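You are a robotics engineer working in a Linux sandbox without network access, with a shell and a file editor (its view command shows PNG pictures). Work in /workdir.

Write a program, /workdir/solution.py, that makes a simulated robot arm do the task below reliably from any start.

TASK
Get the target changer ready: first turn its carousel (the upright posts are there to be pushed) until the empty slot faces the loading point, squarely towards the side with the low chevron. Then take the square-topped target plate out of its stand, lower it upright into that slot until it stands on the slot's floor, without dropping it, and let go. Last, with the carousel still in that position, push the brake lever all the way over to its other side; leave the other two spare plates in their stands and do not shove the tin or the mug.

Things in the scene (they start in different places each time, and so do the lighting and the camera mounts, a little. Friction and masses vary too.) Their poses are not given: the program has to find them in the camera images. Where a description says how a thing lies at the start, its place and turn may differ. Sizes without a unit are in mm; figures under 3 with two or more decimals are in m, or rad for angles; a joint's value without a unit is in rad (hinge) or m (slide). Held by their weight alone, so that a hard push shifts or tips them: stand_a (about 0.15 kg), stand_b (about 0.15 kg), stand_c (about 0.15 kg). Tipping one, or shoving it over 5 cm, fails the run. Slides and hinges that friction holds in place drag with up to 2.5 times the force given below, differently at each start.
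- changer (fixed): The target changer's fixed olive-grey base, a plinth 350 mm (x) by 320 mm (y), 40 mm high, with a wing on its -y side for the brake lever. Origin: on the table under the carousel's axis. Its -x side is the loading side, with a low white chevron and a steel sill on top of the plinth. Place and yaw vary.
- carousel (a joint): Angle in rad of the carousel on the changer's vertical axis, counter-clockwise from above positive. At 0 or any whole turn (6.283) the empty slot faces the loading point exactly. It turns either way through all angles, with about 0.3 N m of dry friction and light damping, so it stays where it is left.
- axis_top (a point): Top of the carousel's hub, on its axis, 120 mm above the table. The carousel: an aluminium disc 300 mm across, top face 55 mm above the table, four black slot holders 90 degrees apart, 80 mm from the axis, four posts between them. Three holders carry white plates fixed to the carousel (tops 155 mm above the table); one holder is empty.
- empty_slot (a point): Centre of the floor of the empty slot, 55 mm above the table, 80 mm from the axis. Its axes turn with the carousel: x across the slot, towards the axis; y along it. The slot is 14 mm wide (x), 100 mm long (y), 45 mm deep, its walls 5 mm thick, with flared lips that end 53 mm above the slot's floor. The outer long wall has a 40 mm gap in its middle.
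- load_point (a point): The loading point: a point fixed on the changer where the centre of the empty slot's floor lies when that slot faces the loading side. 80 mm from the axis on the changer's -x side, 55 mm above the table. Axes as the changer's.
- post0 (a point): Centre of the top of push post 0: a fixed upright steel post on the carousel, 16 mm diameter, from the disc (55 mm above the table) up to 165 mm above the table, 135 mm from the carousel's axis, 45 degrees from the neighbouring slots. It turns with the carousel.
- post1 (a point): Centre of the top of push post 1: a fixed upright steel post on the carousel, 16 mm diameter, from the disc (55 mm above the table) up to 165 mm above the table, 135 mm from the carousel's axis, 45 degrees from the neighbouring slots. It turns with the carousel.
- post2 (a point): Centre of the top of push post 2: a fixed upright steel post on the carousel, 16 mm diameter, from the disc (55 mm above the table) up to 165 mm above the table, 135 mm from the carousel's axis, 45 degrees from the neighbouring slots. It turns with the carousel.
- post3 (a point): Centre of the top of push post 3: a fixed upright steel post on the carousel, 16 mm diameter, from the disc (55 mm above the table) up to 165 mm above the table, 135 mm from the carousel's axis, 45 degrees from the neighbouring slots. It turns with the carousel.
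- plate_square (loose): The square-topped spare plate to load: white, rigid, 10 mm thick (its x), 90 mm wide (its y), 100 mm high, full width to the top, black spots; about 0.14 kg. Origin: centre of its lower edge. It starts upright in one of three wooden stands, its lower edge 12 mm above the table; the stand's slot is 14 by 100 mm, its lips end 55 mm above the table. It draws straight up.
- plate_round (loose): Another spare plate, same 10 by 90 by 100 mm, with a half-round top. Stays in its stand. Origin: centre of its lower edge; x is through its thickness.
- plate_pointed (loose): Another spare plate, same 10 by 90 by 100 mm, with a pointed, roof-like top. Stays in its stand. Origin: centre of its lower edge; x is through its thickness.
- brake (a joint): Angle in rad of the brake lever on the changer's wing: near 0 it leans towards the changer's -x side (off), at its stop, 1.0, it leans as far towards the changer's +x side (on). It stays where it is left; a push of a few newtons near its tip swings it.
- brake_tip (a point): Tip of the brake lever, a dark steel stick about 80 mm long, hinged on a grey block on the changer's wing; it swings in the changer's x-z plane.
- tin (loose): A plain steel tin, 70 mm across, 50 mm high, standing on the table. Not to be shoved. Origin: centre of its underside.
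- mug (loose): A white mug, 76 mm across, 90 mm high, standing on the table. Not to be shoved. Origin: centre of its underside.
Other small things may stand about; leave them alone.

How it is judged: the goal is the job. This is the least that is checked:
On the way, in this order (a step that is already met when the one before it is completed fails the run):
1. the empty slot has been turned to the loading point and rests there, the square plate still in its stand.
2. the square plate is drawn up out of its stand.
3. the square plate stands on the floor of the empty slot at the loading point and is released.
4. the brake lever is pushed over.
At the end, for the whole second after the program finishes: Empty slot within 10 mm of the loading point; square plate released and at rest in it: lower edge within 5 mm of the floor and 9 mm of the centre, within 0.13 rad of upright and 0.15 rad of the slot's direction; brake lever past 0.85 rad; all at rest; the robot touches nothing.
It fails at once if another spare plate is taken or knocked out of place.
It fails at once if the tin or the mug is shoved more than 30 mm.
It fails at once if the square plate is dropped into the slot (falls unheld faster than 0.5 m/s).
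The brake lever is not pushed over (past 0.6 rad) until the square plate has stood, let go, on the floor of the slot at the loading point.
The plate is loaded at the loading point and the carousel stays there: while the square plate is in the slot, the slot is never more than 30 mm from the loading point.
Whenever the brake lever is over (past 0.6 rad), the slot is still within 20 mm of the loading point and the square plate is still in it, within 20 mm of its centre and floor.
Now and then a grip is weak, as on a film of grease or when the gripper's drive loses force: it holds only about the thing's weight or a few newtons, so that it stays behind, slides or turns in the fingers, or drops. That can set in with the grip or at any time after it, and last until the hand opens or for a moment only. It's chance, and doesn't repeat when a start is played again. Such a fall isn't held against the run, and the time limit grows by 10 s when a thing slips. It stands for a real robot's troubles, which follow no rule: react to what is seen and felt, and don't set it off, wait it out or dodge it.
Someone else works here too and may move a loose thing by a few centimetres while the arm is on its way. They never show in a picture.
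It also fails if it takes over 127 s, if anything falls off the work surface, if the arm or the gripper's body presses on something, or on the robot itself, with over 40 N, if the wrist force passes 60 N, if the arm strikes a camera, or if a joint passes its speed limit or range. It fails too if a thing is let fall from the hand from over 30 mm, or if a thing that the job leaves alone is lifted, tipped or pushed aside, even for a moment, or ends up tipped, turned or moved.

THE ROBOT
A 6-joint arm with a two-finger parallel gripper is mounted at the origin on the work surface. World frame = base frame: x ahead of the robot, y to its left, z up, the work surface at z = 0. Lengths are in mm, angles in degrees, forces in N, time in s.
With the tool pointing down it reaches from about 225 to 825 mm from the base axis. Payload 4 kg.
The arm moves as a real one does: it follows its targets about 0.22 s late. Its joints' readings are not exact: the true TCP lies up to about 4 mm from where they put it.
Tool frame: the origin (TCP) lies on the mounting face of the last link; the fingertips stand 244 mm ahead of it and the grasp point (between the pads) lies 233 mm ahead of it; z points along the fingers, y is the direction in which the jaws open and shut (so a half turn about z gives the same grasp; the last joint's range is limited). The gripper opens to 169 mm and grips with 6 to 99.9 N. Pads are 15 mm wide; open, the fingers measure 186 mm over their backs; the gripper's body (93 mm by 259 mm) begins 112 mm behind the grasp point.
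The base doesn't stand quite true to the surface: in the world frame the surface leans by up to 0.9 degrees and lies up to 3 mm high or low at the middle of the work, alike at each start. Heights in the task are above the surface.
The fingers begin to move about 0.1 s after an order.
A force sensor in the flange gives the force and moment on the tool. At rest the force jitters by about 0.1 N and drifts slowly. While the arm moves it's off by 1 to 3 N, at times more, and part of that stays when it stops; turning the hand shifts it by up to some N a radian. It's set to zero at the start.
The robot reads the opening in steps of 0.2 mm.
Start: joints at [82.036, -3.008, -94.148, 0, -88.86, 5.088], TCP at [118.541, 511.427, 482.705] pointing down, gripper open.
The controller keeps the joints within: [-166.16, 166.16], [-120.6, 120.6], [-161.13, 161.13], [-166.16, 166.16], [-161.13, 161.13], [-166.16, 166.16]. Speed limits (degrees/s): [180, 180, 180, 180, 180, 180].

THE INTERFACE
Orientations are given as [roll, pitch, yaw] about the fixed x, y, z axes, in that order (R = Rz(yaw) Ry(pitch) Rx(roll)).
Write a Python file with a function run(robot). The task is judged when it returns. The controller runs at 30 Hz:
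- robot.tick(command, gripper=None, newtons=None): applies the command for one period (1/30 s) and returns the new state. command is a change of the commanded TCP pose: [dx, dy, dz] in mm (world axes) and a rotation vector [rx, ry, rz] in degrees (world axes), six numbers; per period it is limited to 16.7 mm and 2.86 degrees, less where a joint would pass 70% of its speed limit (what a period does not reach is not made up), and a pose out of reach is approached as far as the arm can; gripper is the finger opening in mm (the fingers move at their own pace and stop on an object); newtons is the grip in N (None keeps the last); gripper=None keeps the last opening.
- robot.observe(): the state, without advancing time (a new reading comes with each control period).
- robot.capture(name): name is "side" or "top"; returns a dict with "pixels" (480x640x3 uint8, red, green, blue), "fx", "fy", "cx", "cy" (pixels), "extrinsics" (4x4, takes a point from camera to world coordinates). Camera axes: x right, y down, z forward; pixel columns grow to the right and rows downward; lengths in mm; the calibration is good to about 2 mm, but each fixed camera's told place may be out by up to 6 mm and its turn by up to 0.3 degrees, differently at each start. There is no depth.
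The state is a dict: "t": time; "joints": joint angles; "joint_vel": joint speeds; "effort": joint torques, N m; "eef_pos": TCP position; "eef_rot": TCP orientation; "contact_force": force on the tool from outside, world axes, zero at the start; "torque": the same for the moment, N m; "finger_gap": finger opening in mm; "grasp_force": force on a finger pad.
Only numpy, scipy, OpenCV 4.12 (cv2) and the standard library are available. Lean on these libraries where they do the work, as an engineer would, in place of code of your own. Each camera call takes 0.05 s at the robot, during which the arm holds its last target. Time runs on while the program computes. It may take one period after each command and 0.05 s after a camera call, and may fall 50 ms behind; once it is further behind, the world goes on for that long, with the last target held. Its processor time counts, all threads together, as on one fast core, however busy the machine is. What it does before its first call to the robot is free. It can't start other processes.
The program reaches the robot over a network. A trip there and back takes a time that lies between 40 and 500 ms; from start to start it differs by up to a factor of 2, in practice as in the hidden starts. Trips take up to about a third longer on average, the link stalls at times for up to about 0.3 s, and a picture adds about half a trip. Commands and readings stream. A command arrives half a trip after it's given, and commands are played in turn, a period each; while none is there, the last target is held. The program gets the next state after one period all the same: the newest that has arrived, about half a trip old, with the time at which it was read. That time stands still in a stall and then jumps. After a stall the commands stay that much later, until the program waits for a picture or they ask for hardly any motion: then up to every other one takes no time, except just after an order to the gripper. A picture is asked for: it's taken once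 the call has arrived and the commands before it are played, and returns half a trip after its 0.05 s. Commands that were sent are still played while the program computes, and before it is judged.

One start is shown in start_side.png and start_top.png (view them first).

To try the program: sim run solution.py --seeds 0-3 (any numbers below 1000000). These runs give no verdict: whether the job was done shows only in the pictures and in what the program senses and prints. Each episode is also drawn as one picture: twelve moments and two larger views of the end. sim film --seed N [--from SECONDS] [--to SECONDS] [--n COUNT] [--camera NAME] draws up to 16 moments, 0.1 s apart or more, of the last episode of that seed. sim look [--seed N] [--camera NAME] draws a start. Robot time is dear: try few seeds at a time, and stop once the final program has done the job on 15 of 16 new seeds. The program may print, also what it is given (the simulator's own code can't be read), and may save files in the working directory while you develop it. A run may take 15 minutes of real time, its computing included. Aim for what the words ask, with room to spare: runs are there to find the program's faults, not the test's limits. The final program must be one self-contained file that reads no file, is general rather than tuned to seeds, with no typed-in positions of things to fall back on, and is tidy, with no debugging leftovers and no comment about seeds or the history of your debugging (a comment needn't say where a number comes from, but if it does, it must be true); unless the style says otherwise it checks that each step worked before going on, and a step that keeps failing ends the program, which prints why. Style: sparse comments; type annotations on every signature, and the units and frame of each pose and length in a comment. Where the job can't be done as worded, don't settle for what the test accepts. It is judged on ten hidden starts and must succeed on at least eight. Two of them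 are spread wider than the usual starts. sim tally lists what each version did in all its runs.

View /workdir/start_side.png

View /workdir/start_top.png

```bash
cd /workdir; ls -la; sim --help; sim run --help; sim look --help; sim film --help; nproc; python3 -c "import cv2,scipy,numpy;print(cv2.__version__,scipy.__version__,numpy.__version__)"
```

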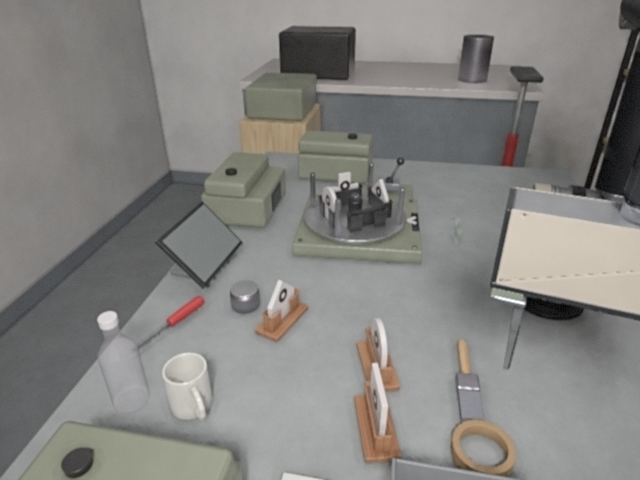

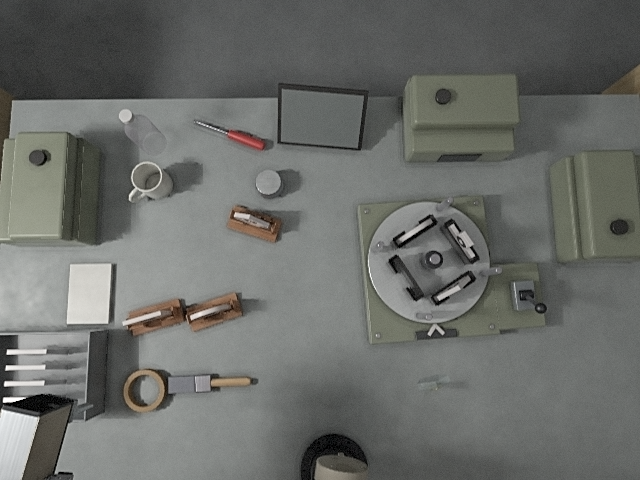

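```text
total 780
drwxr-xr-x  3 agent agent   4096 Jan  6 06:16 .
drwxr-xr-x 23 root  root    4096 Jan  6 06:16 ..
drwxr-xr-x  2 agent agent   4096 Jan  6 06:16 pics
-rw-r--r--  1 agent agent 359610 Jan  1  1970 start_side.png
-rw-r--r--  1 agent agent 425317 Jan  1  1970 start_top.png
usage: sim [-h] {run,look,film,tally} ...

positional arguments:
  {run,look,film,tally}

options:
  -h, --help            show this help message and exit
usage: sim run [-h] [--seeds SEEDS] [--film] program

positional arguments:
  program

options:
  -h, --help     show this help message and exit
  --seeds SEEDS
  --film
usage: sim look [-h] [--seed SEED] [--camera CAMERA]

options:
  -h, --help       show this help message and exit
  --seed SEED
  --camera CAMERA
usage: sim film [-h] [--seed SEED] [--from START] [--to STOP] [--n N]
                [--camera CAMERA]

options:
  -h, --help       show this help message and exit
  --seed SEED
  --from START
  --to STOP
  --n N
  --camera CAMERA
4
4.12.0 1.16.1 2.3.5
```

```bash
cd /workdir; for s in 1 2 3; do sim look --seed $s; done; sim look --seed 1 --camera top; ls -la pics; sim tally
```

```text
picture: /workdir/pics/look_1.png
picture: /workdir/pics/look_2.png
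picture: /workdir/pics/look_3.png
picture: /workdir/pics/look_4.png
total 1488
drwxr-xr-x 2 agent agent   4096 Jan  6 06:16 .
drwxr-xr-x 3 agent agent   4096 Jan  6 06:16 ..
-rw-r--r-- 1 agent agent 383492 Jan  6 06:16 look_1.png
-rw-r--r-- 1 agent agent 353809 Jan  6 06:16 look_2.png
-rw-r--r-- 1 agent agent 355394 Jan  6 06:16 look_3.png
-rw-r--r-- 1 agent agent 415329 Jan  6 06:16 look_4.png
no runs yet
```

View /workdir/pics/look_1.png

View /workdir/pics/look_4.png

View /workdir/pics/look_2.png

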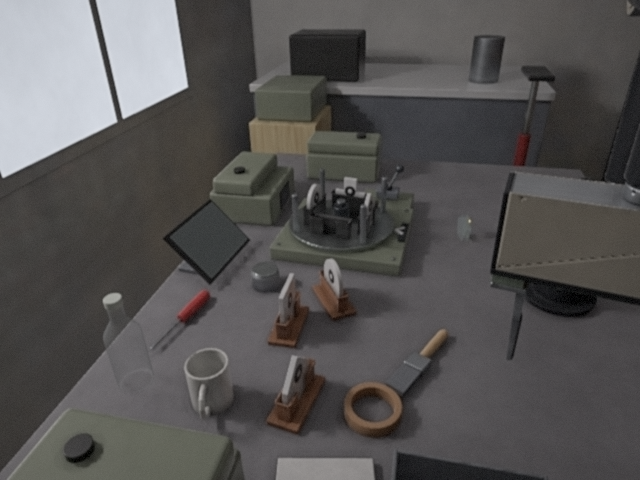

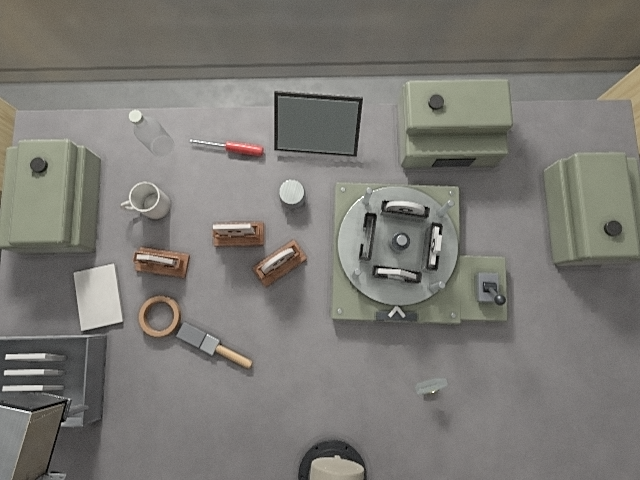

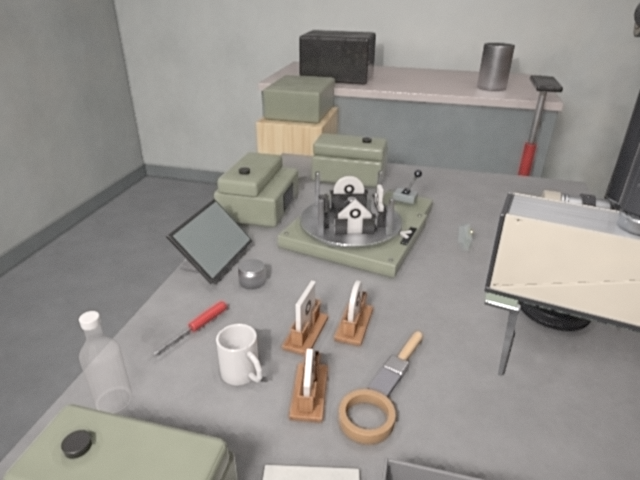

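```bash
cd /workdir; mkdir -p data dev; cat > dev/grab.py <<'E'
import numpy as np, pickle, os, time
def run(robot):
    s=robot.observe()
    d={'s':s,'top':[robot.capture('top') for _ in range(3)],'side':[robot.capture('side') for _ in range(3)]}
    import hashlib
    n=len(os.listdir('/workdir/data'))
    h=hashlib.md5(d['top'][0]['extrinsics'].tobytes() if hasattr(d['top'][0]['extrinsics'],'tobytes') else str(d['top'][0]['extrinsics']).encode()).hexdigest()[:6]
    pickle.dump(d,open(f'/workdir/data/g_{h}.pkl','wb'))
    print(h,s,robot.observe()['t'])
    for k in('top','side'):
        print({a:b for a,b in d[k][0].items() if a!='pixels'})
E
time sim run dev/grab.py --seeds 0-1; ls data pics
```

```text
seed 0: ran (4.94 s)
  peaks (forces smoothed over 0.04 s; joint_speed as a share of its limit): {'wrist_N': 0.02, 'joint_speed': 0.0}
  printed:
    b996b1 {'t': 0.0, 'joints': array([ 82.03877464,  -3.00994468, -94.1512223 ,   0.20481259,
           -88.76269388,   5.08425665]), 'joint_vel': array([ 0.03737672, -0.01638692, -0.00985637, -0.0102794 , -0.04648202,
           -0.00498347]), 'effort': array([  1.85711868, -24.89220789,  26.62174733,  -1.36583059,
            -0.08105425,   0.07489957]), 'eef_pos': array([118.02833581, 511.73347896, 482.5088165 ]), 'eef_rot': array([-1.79787524e+02, -7.74958067e-02,  7.69501233e+01]), 'contact_force': array([0., 0., 0.]), 'torque': array([-5.61362173e-05, -7.89854512e-04,  4.77791209e-04]), 'grasp_force': 0.0, 'finger_gap': 169.168} 3.475
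    {'fx': 491.1199408077416, 'fy': 491.1199408077416, 'cx': 322.40226843306834, 'cy': 231.08196819522186, 'extrinsics': array([[-7.26939918e-03, -9.83662743e-01,  1.79874298e-01,
             3.65362697e+02],
           [-9.99915612e-01,  9.08719670e-03,  9.28398954e-03,
            -6.95987794e+00],
           [-1.07668677e-02, -1.79791630e-01, -9.83645792e-01,
             1.23991181e+03],
           [ 0.00000000e+00,  0.00000000e+00,  0.00000000e+00,
             1.00000000e+00]])}
    {'fx': 472.90247290841086, 'fy': 472.90247290841086, 'cx': 317.62582726584117, 'cy': 233.89882767838213, 'extrinsics': array([[-9.70578328e-01, -1.24711013e-01,  2.05972989e-01,
             3.35994697e+02],
           [-2.40689283e-01,  4.78300406e-01, -8.44569352e-01,
             9.74590240e+02],
           [ 6.81013566e-03, -8.69296201e-01, -4.94244613e-01,
             6.80233570e+02],
           [ 0.00000000e+00,  0.00000000e+00,  0.00000000e+00,
             1.00000000e+00]])}
seed 1: ran (4.38 s)
  peaks (forces smoothed over 0.04 s; joint_speed as a share of its limit): {'wrist_N': 0.02, 'joint_speed': 0.0}
  printed:
    40753e {'t': 0.0, 'joints': array([ 82.03973883,  -3.00906105, -94.15256694,   0.20385285,
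           -88.7624215 ,   5.08680698]), 'joint_vel': array([ 0.00610914,  0.00565455, -0.00318753,  0.00665706,  0.04052592,
            0.03446905]), 'effort': array([  1.86720887, -24.95322322,  26.64477665,  -1.35892054,
            -0.02963688,   0.09961778]), 'eef_pos': array([118.02228164, 511.73595118, 482.48884361]), 'eef_rot': array([-1.79788650e+02, -7.56233127e-02,  7.69485568e+01]), 'contact_force': array([0., 0., 0.]), 'torque': array([0.00915486, 0.00610289, 0.00344965]), 'grasp_force': 0.0, 'finger_gap': 169.168} 2.875
    {'fx': 491.1199408077416, 'fy': 491.1199408077416, 'cx': 322.40226843306834, 'cy': 231.08196819522186, 'extrinsics': array([[-1.97817480e-02, -9.81927466e-01,  1.88220972e-01,
             3.47698076e+02],
           [-9.99659480e-01,  2.26295936e-02,  1.29932789e-02,
             3.35007660e+00],
           [-1.70178216e-02, -1.87899849e-01, -9.82040753e-01,
             1.26096897e+03],
           [ 0.00000000e+00,  0.00000000e+00,  0.00000000e+00,
             1.00000000e+00]])}
    {'fx': 472.90247290841086, 'fy': 472.90247290841086, 'cx': 317.62582726584117, 'cy': 233.89882767838213, 'extrinsics': array([[-9.75892737e-01, -8.37312372e-02,  2.01550106e-01,
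             3.35452149e+02],
           [-2.16257127e-01,  4.95511934e-01, -8.41249534e-01,
             9.88738268e+02],
           [-2.94316184e-02, -8.64555957e-01, -5.01673974e-01,
             6.94825794e+02],
           [ 0.00000000e+00,  0.00000000e+00,  0.00000000e+00,
             1.00000000e+00]])}
2 run
data:
g_40753e.pkl
g_b996b1.pkl

pics:
look_1.png
look_2.png
look_3.png
look_4.png

real	0m9.443s
user	0m0.040s
sys	0m0.019s
```

```bash
cd /workdir; mv data/g_b996b1.pkl data/s0.pkl; mv data/g_40753e.pkl data/s1.pkl; sed -i 's/range(3)/range(2)/g; s/print(h,s,/print("HASH",h,/; /for k in(/d; /print({a/d' dev/grab.py; sim run dev/grab.py --seeds 2-23 > /tmp/o.txt; python3 - <<'E'
import re,os
t=open('/tmp/o.txt').read()
for s,h,tt in re.findall(r'seed (\d+):.*?HASH (\w+) ([\d.]+)',t,re.S):
    os.rename(f'data/g_{h}.pkl',f'data/s{s}.pkl'); print(s,tt,end='; ')
E
cat > dev/common.py <<'E'
import pickle,numpy as np,cv2
def load(s): return pickle.load(open(f'/workdir/data/s{s}.pkl','rb'))
def save(n,im): cv2.imwrite(f'/workdir/pics/{n}.png',np.ascontiguousarray(im[...,::-1]) if im.ndim==3 else im)
def grid(ims,c):
    ims=list(ims)
    while len(ims)%c: ims.append(np.zeros_like(ims[0]))
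    return np.vstack([np.hstack(ims[i:i+c]) for i in range(0,len(ims),c)])
E
cd dev; python3 -c "
from common import *
for k in (0,1):
  save(f'tops{k}',grid([load(s)['top'][0]['pixels'][60:420,60:620] for s in range(12*k,12*k+12)],3))
  save(f'sides{k}',grid([load(s)['side'][0]['pixels'][120:480,100:560] for s in range(12*k,12*k+12)],4))
"
```

View /workdir/pics/tops0.png

View /workdir/pics/tops1.png

View /workdir/pics/sides0.png

View /workdir/pics/sides1.png

```text
2 2.1667; 3 1.85; 4 2.525; 5 2.5417; 6 1.925; 7 2.0583; 8 1.8667; 9 2.1083; 10 1.925; 11 3.1333; 12 3.2417; 13 2.9167; 14 2.35; 15 2.675; 16 1.9; 17 3.1583; 18 2.7083; 19 2.7667; 20 2.9833; 21 2.1417; 22 2.0; 23 2.5417;
```

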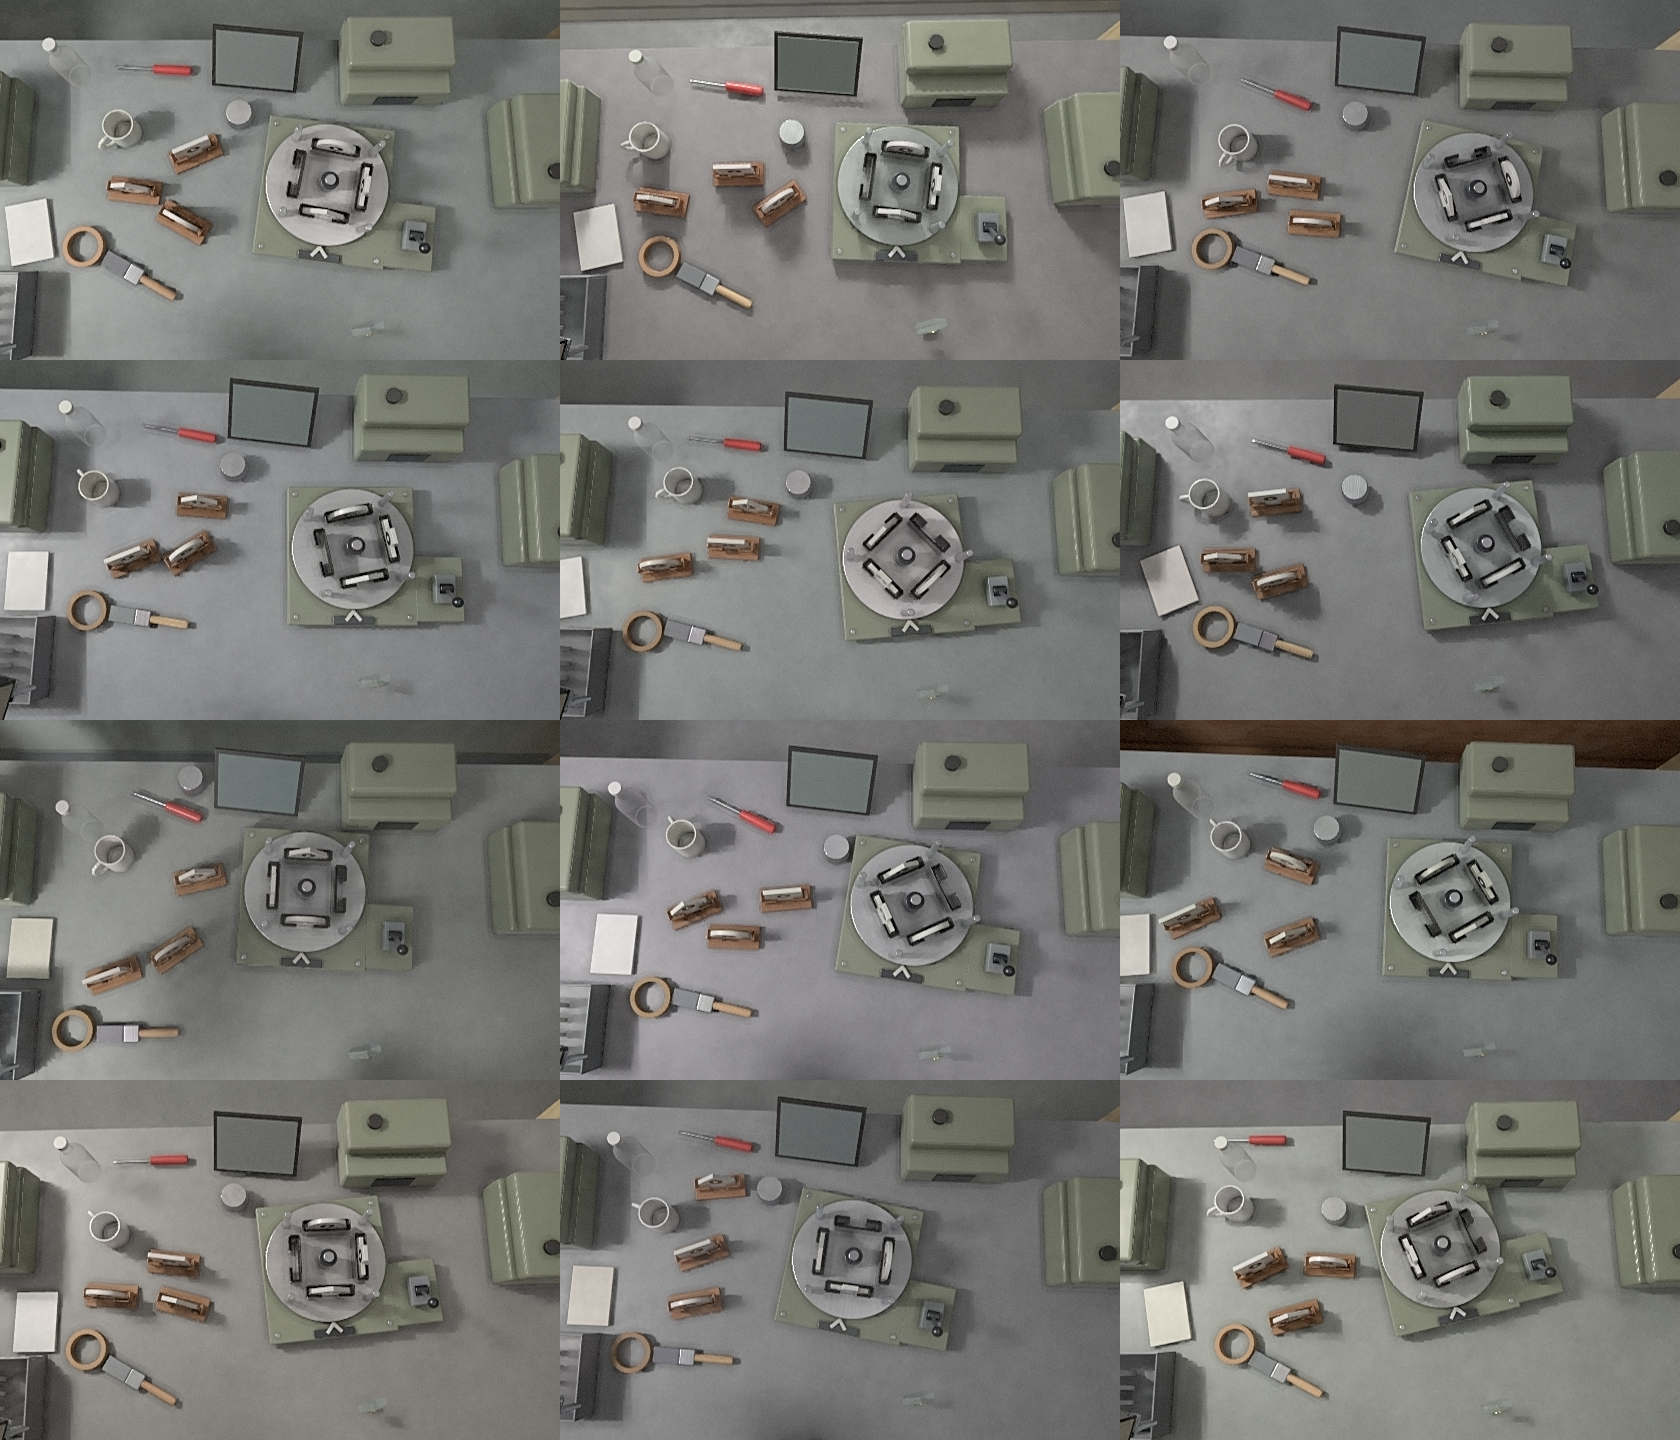

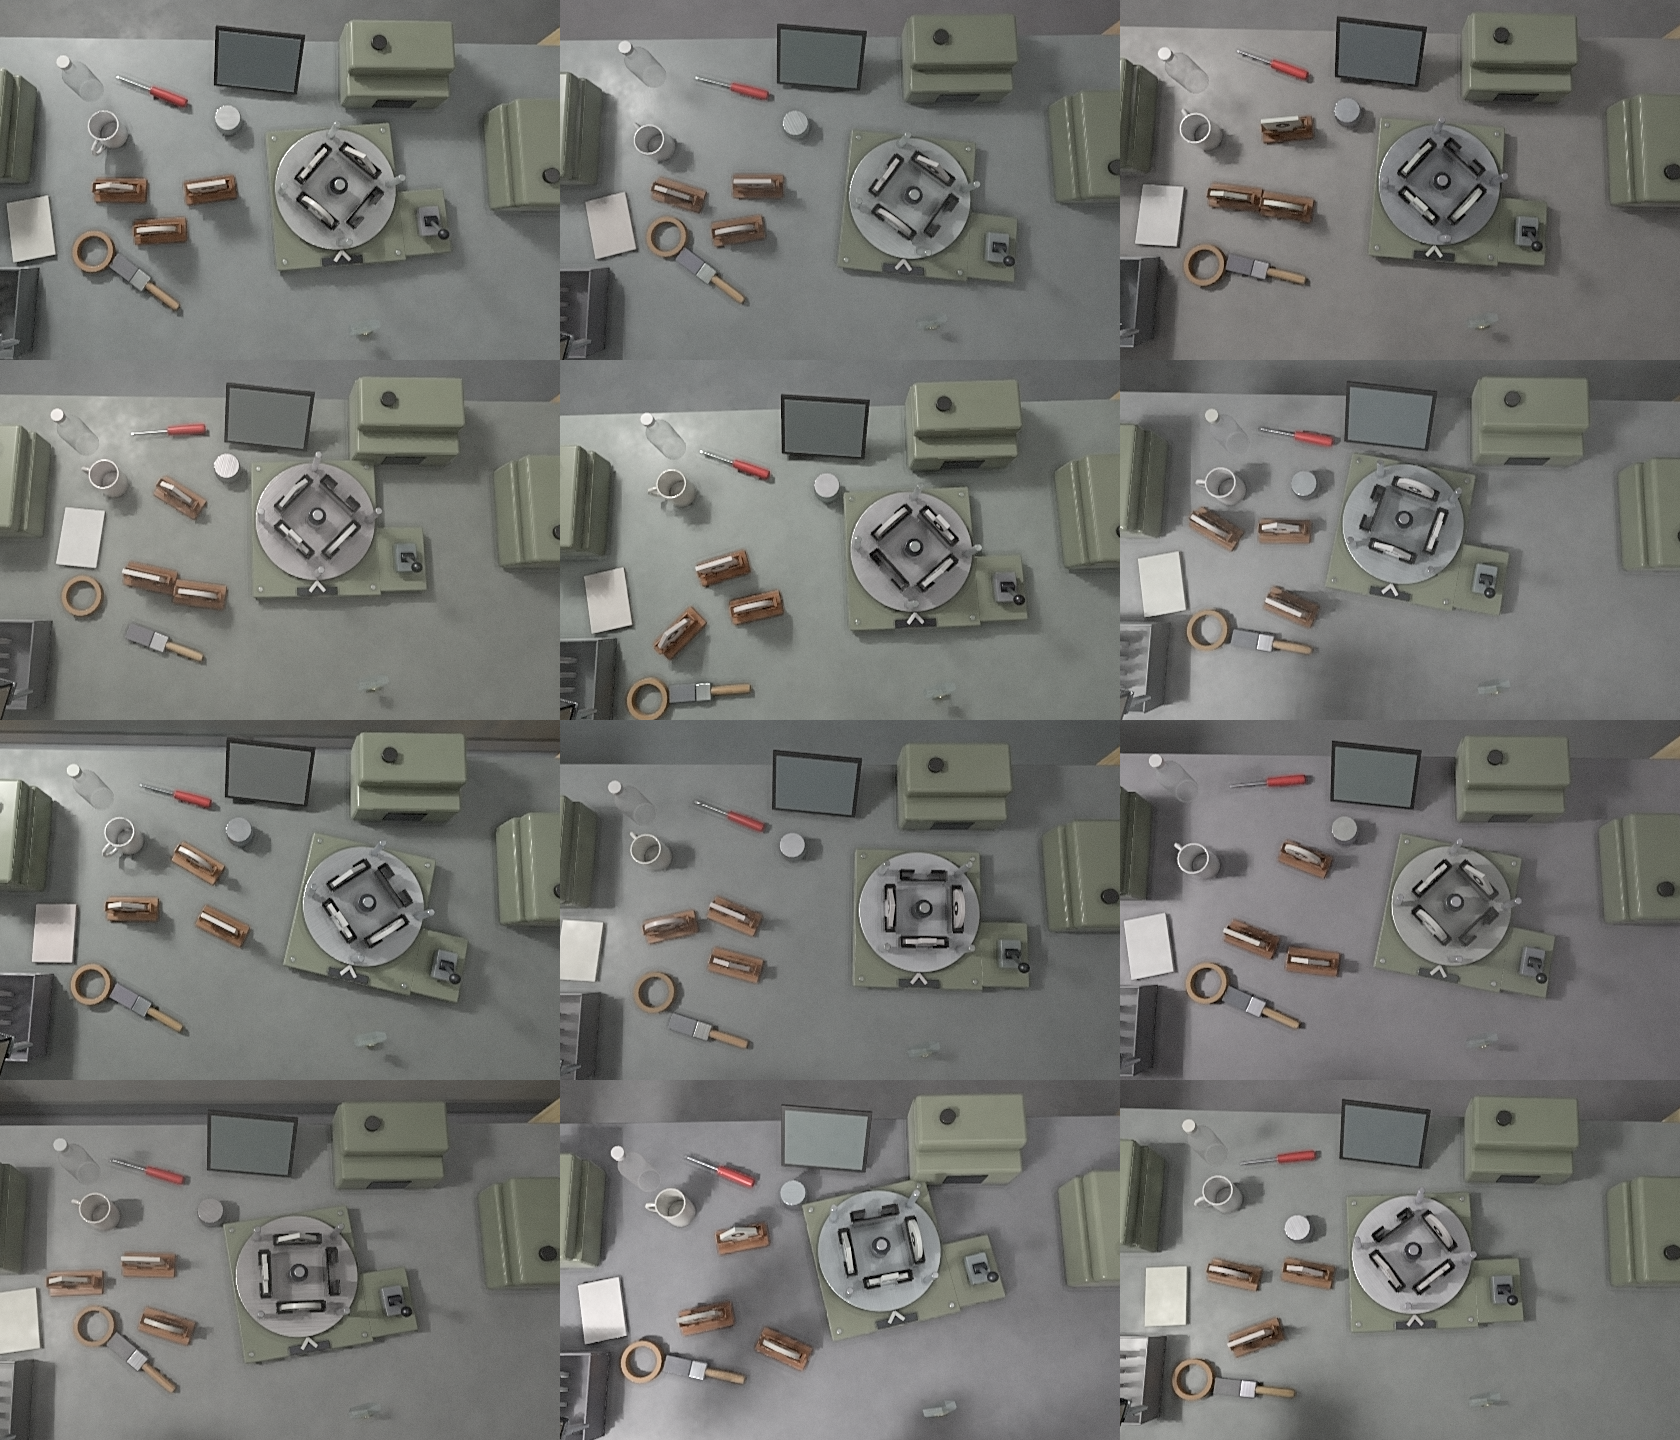

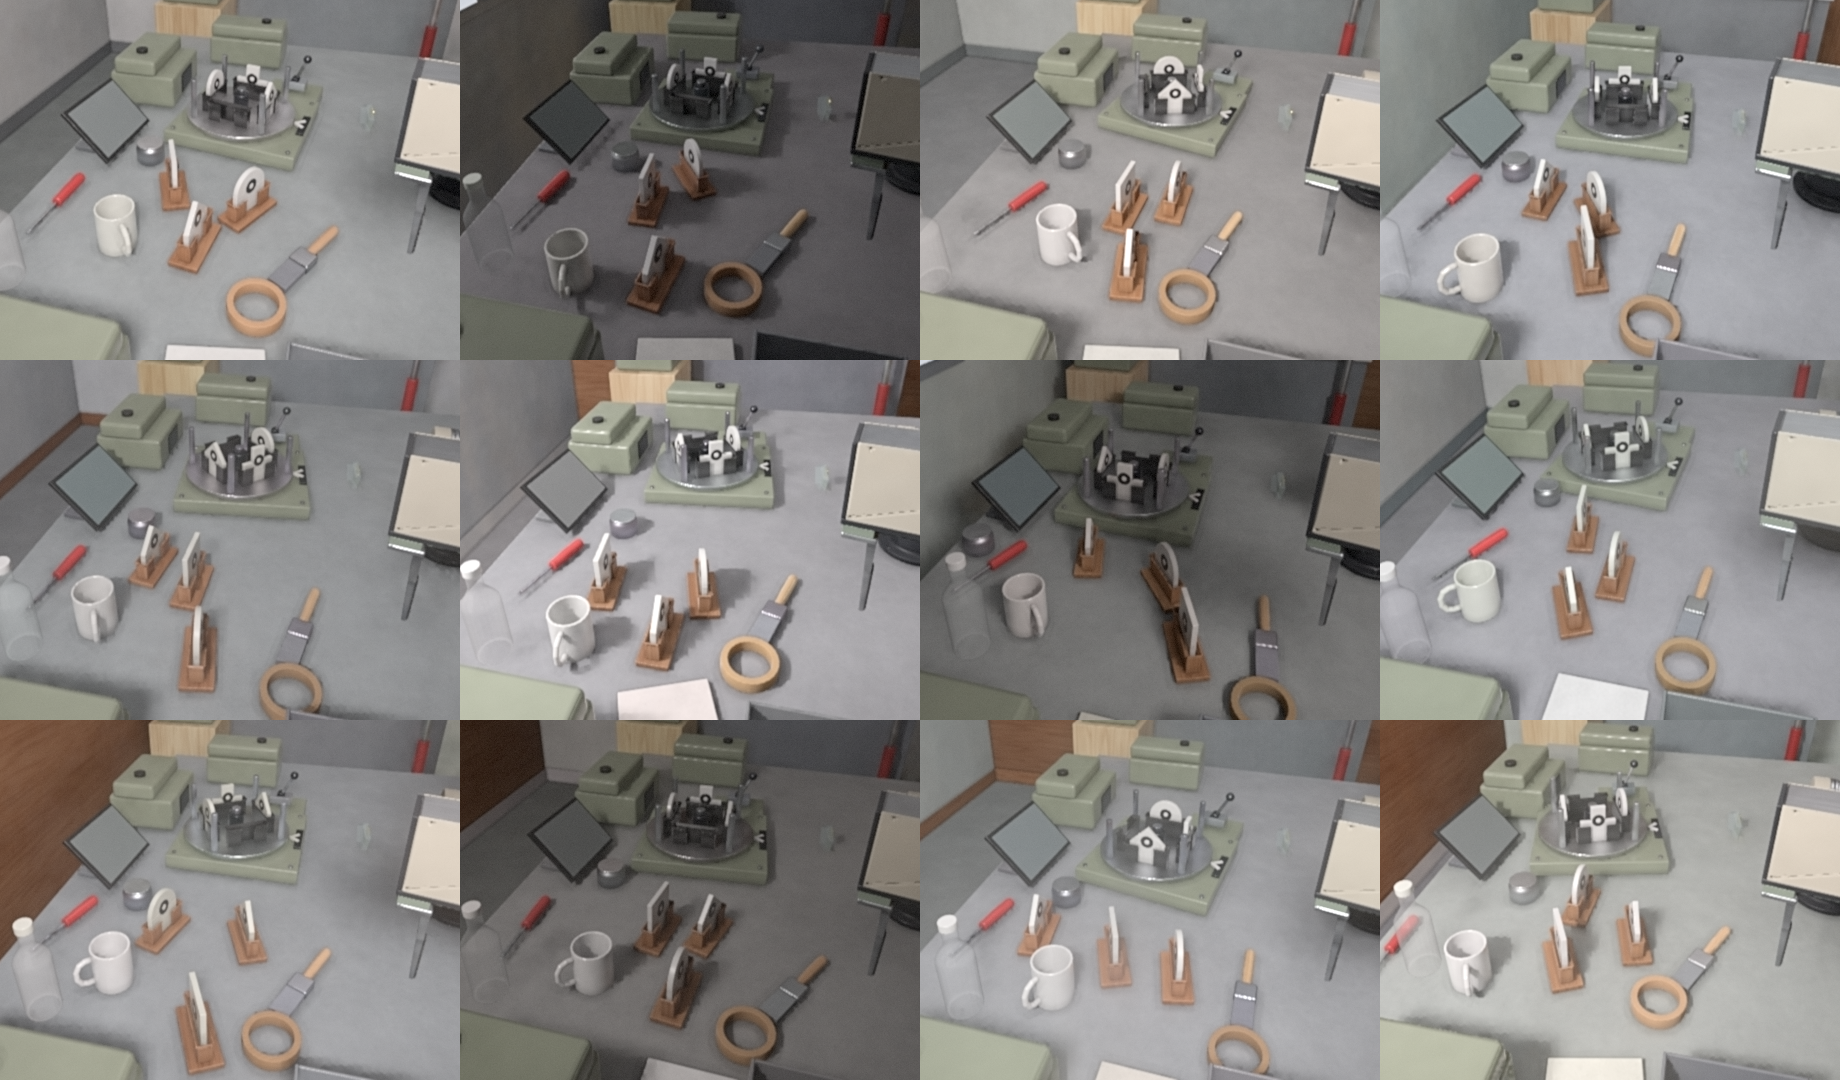

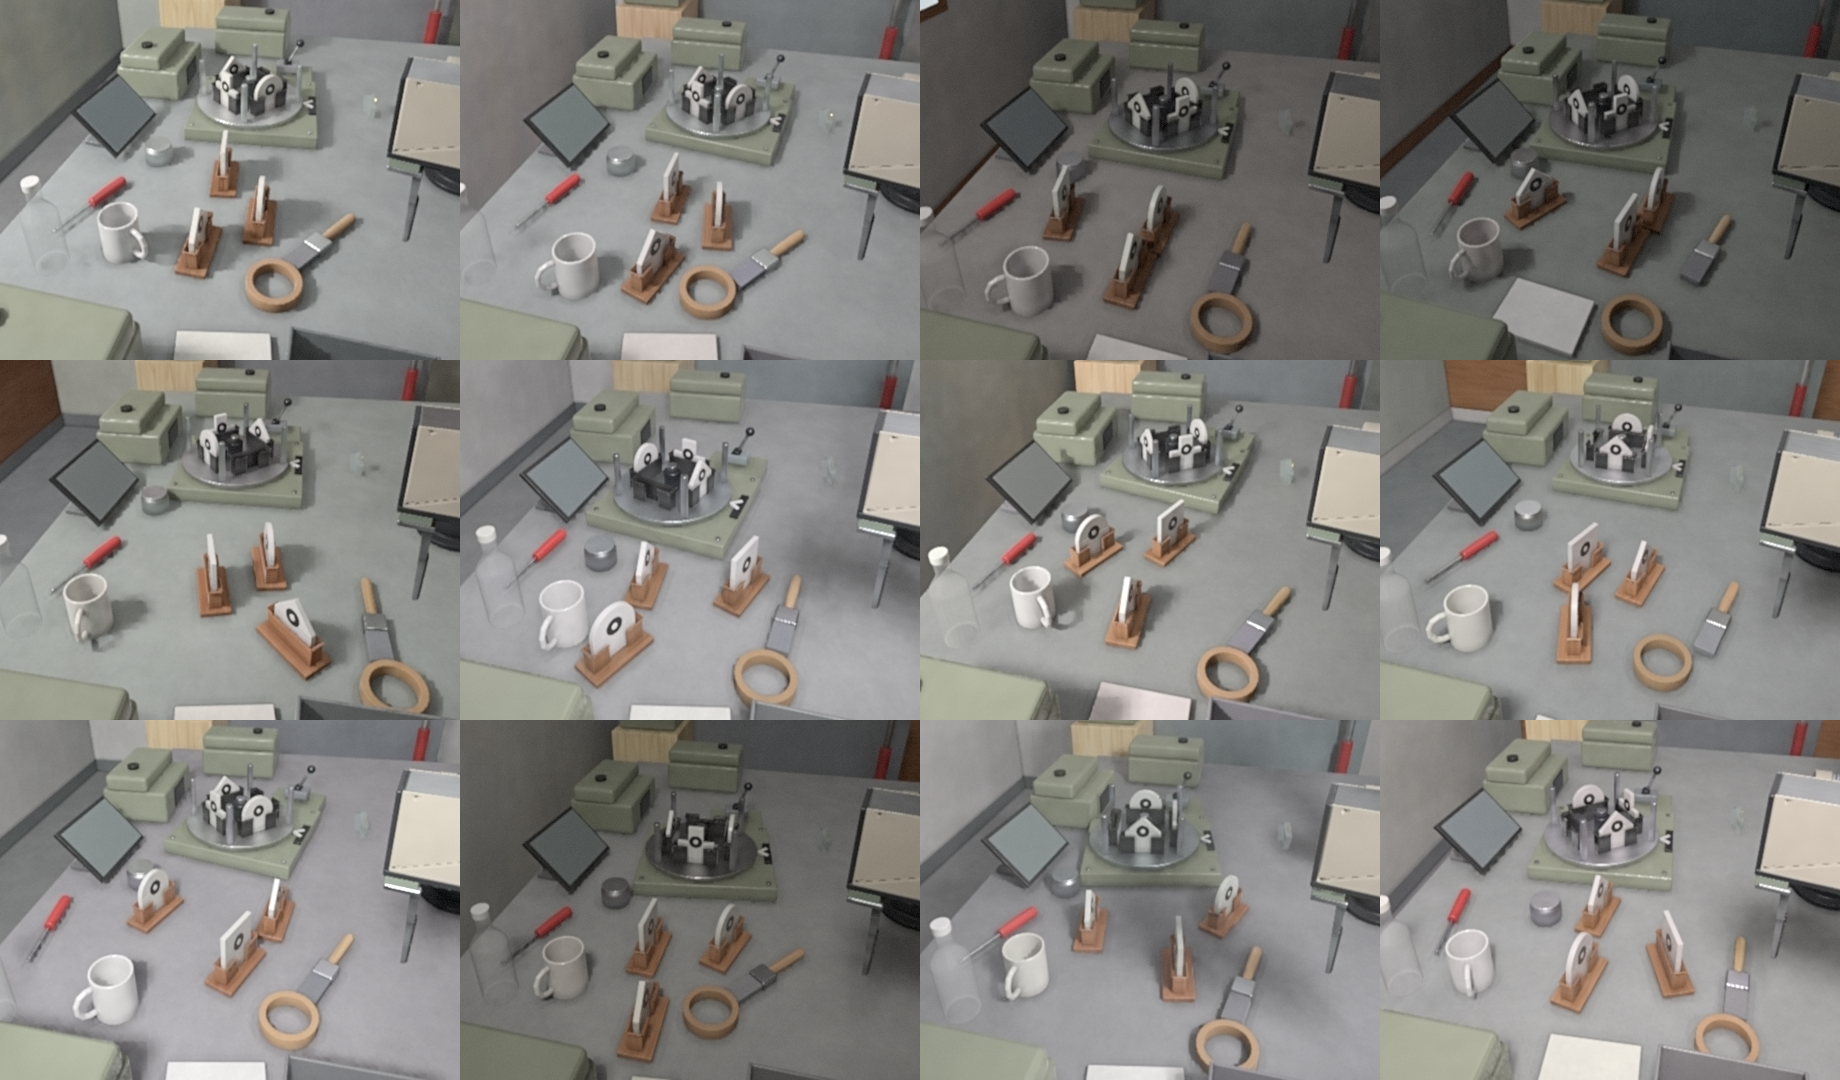

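```bash
cd /workdir/dev; cat >> common.py <<'E'
def img(d,k): return np.mean([c['pixels'].astype(np.float32) for c in d[k]],0)
def proj(c,P):
    E=np.array(c['extrinsics']);Q=(np.asarray(P,float)-E[:3,3])@E[:3,:3]
    return np.stack([c['fx']*Q[...,0]/Q[...,2]+c['cx'],c['fy']*Q[...,1]/Q[...,2]+c['cy']],-1)
def back(c,uv,z):
    E=np.array(c['extrinsics']);uv=np.asarray(uv,float)
    r=np.stack([(uv[...,0]-c['cx'])/c['fx'],(uv[...,1]-c['cy'])/c['fy'],np.ones(uv.shape[:-1])],-1)@E[:3,:3].T
    return E[:3,3]+r*((z-E[2,3])/r[...,2:3])
def zoom(im,x0,y0,x1,y1,k): return cv2.resize(np.clip(im[y0:y1,x0:x1],0,255).astype(np.uint8),None,fx=k,fy=k,interpolation=cv2.INTER_CUBIC)
E
python3 -c "
from common import *
d=load(0);e=load(3)
save('z1',np.hstack([zoom(img(d,'top'),305,165,505,340,5),zoom(img(d,'top'),150,165,290,340,5)]))
save('z2',np.hstack([zoom(img(d,'side'),260,160,440,300,5),zoom(img(d,'side'),240,255,400,395,5)]))
e=load(17)
save('z3',np.hstack([zoom(img(e,'side'),220,170,420,330,5),zoom(img(e,'side'),200,290,420,450,5)]))
"
```

View /workdir/pics/z1.png

View /workdir/pics/z2.png

View /workdir/pics/z3.png

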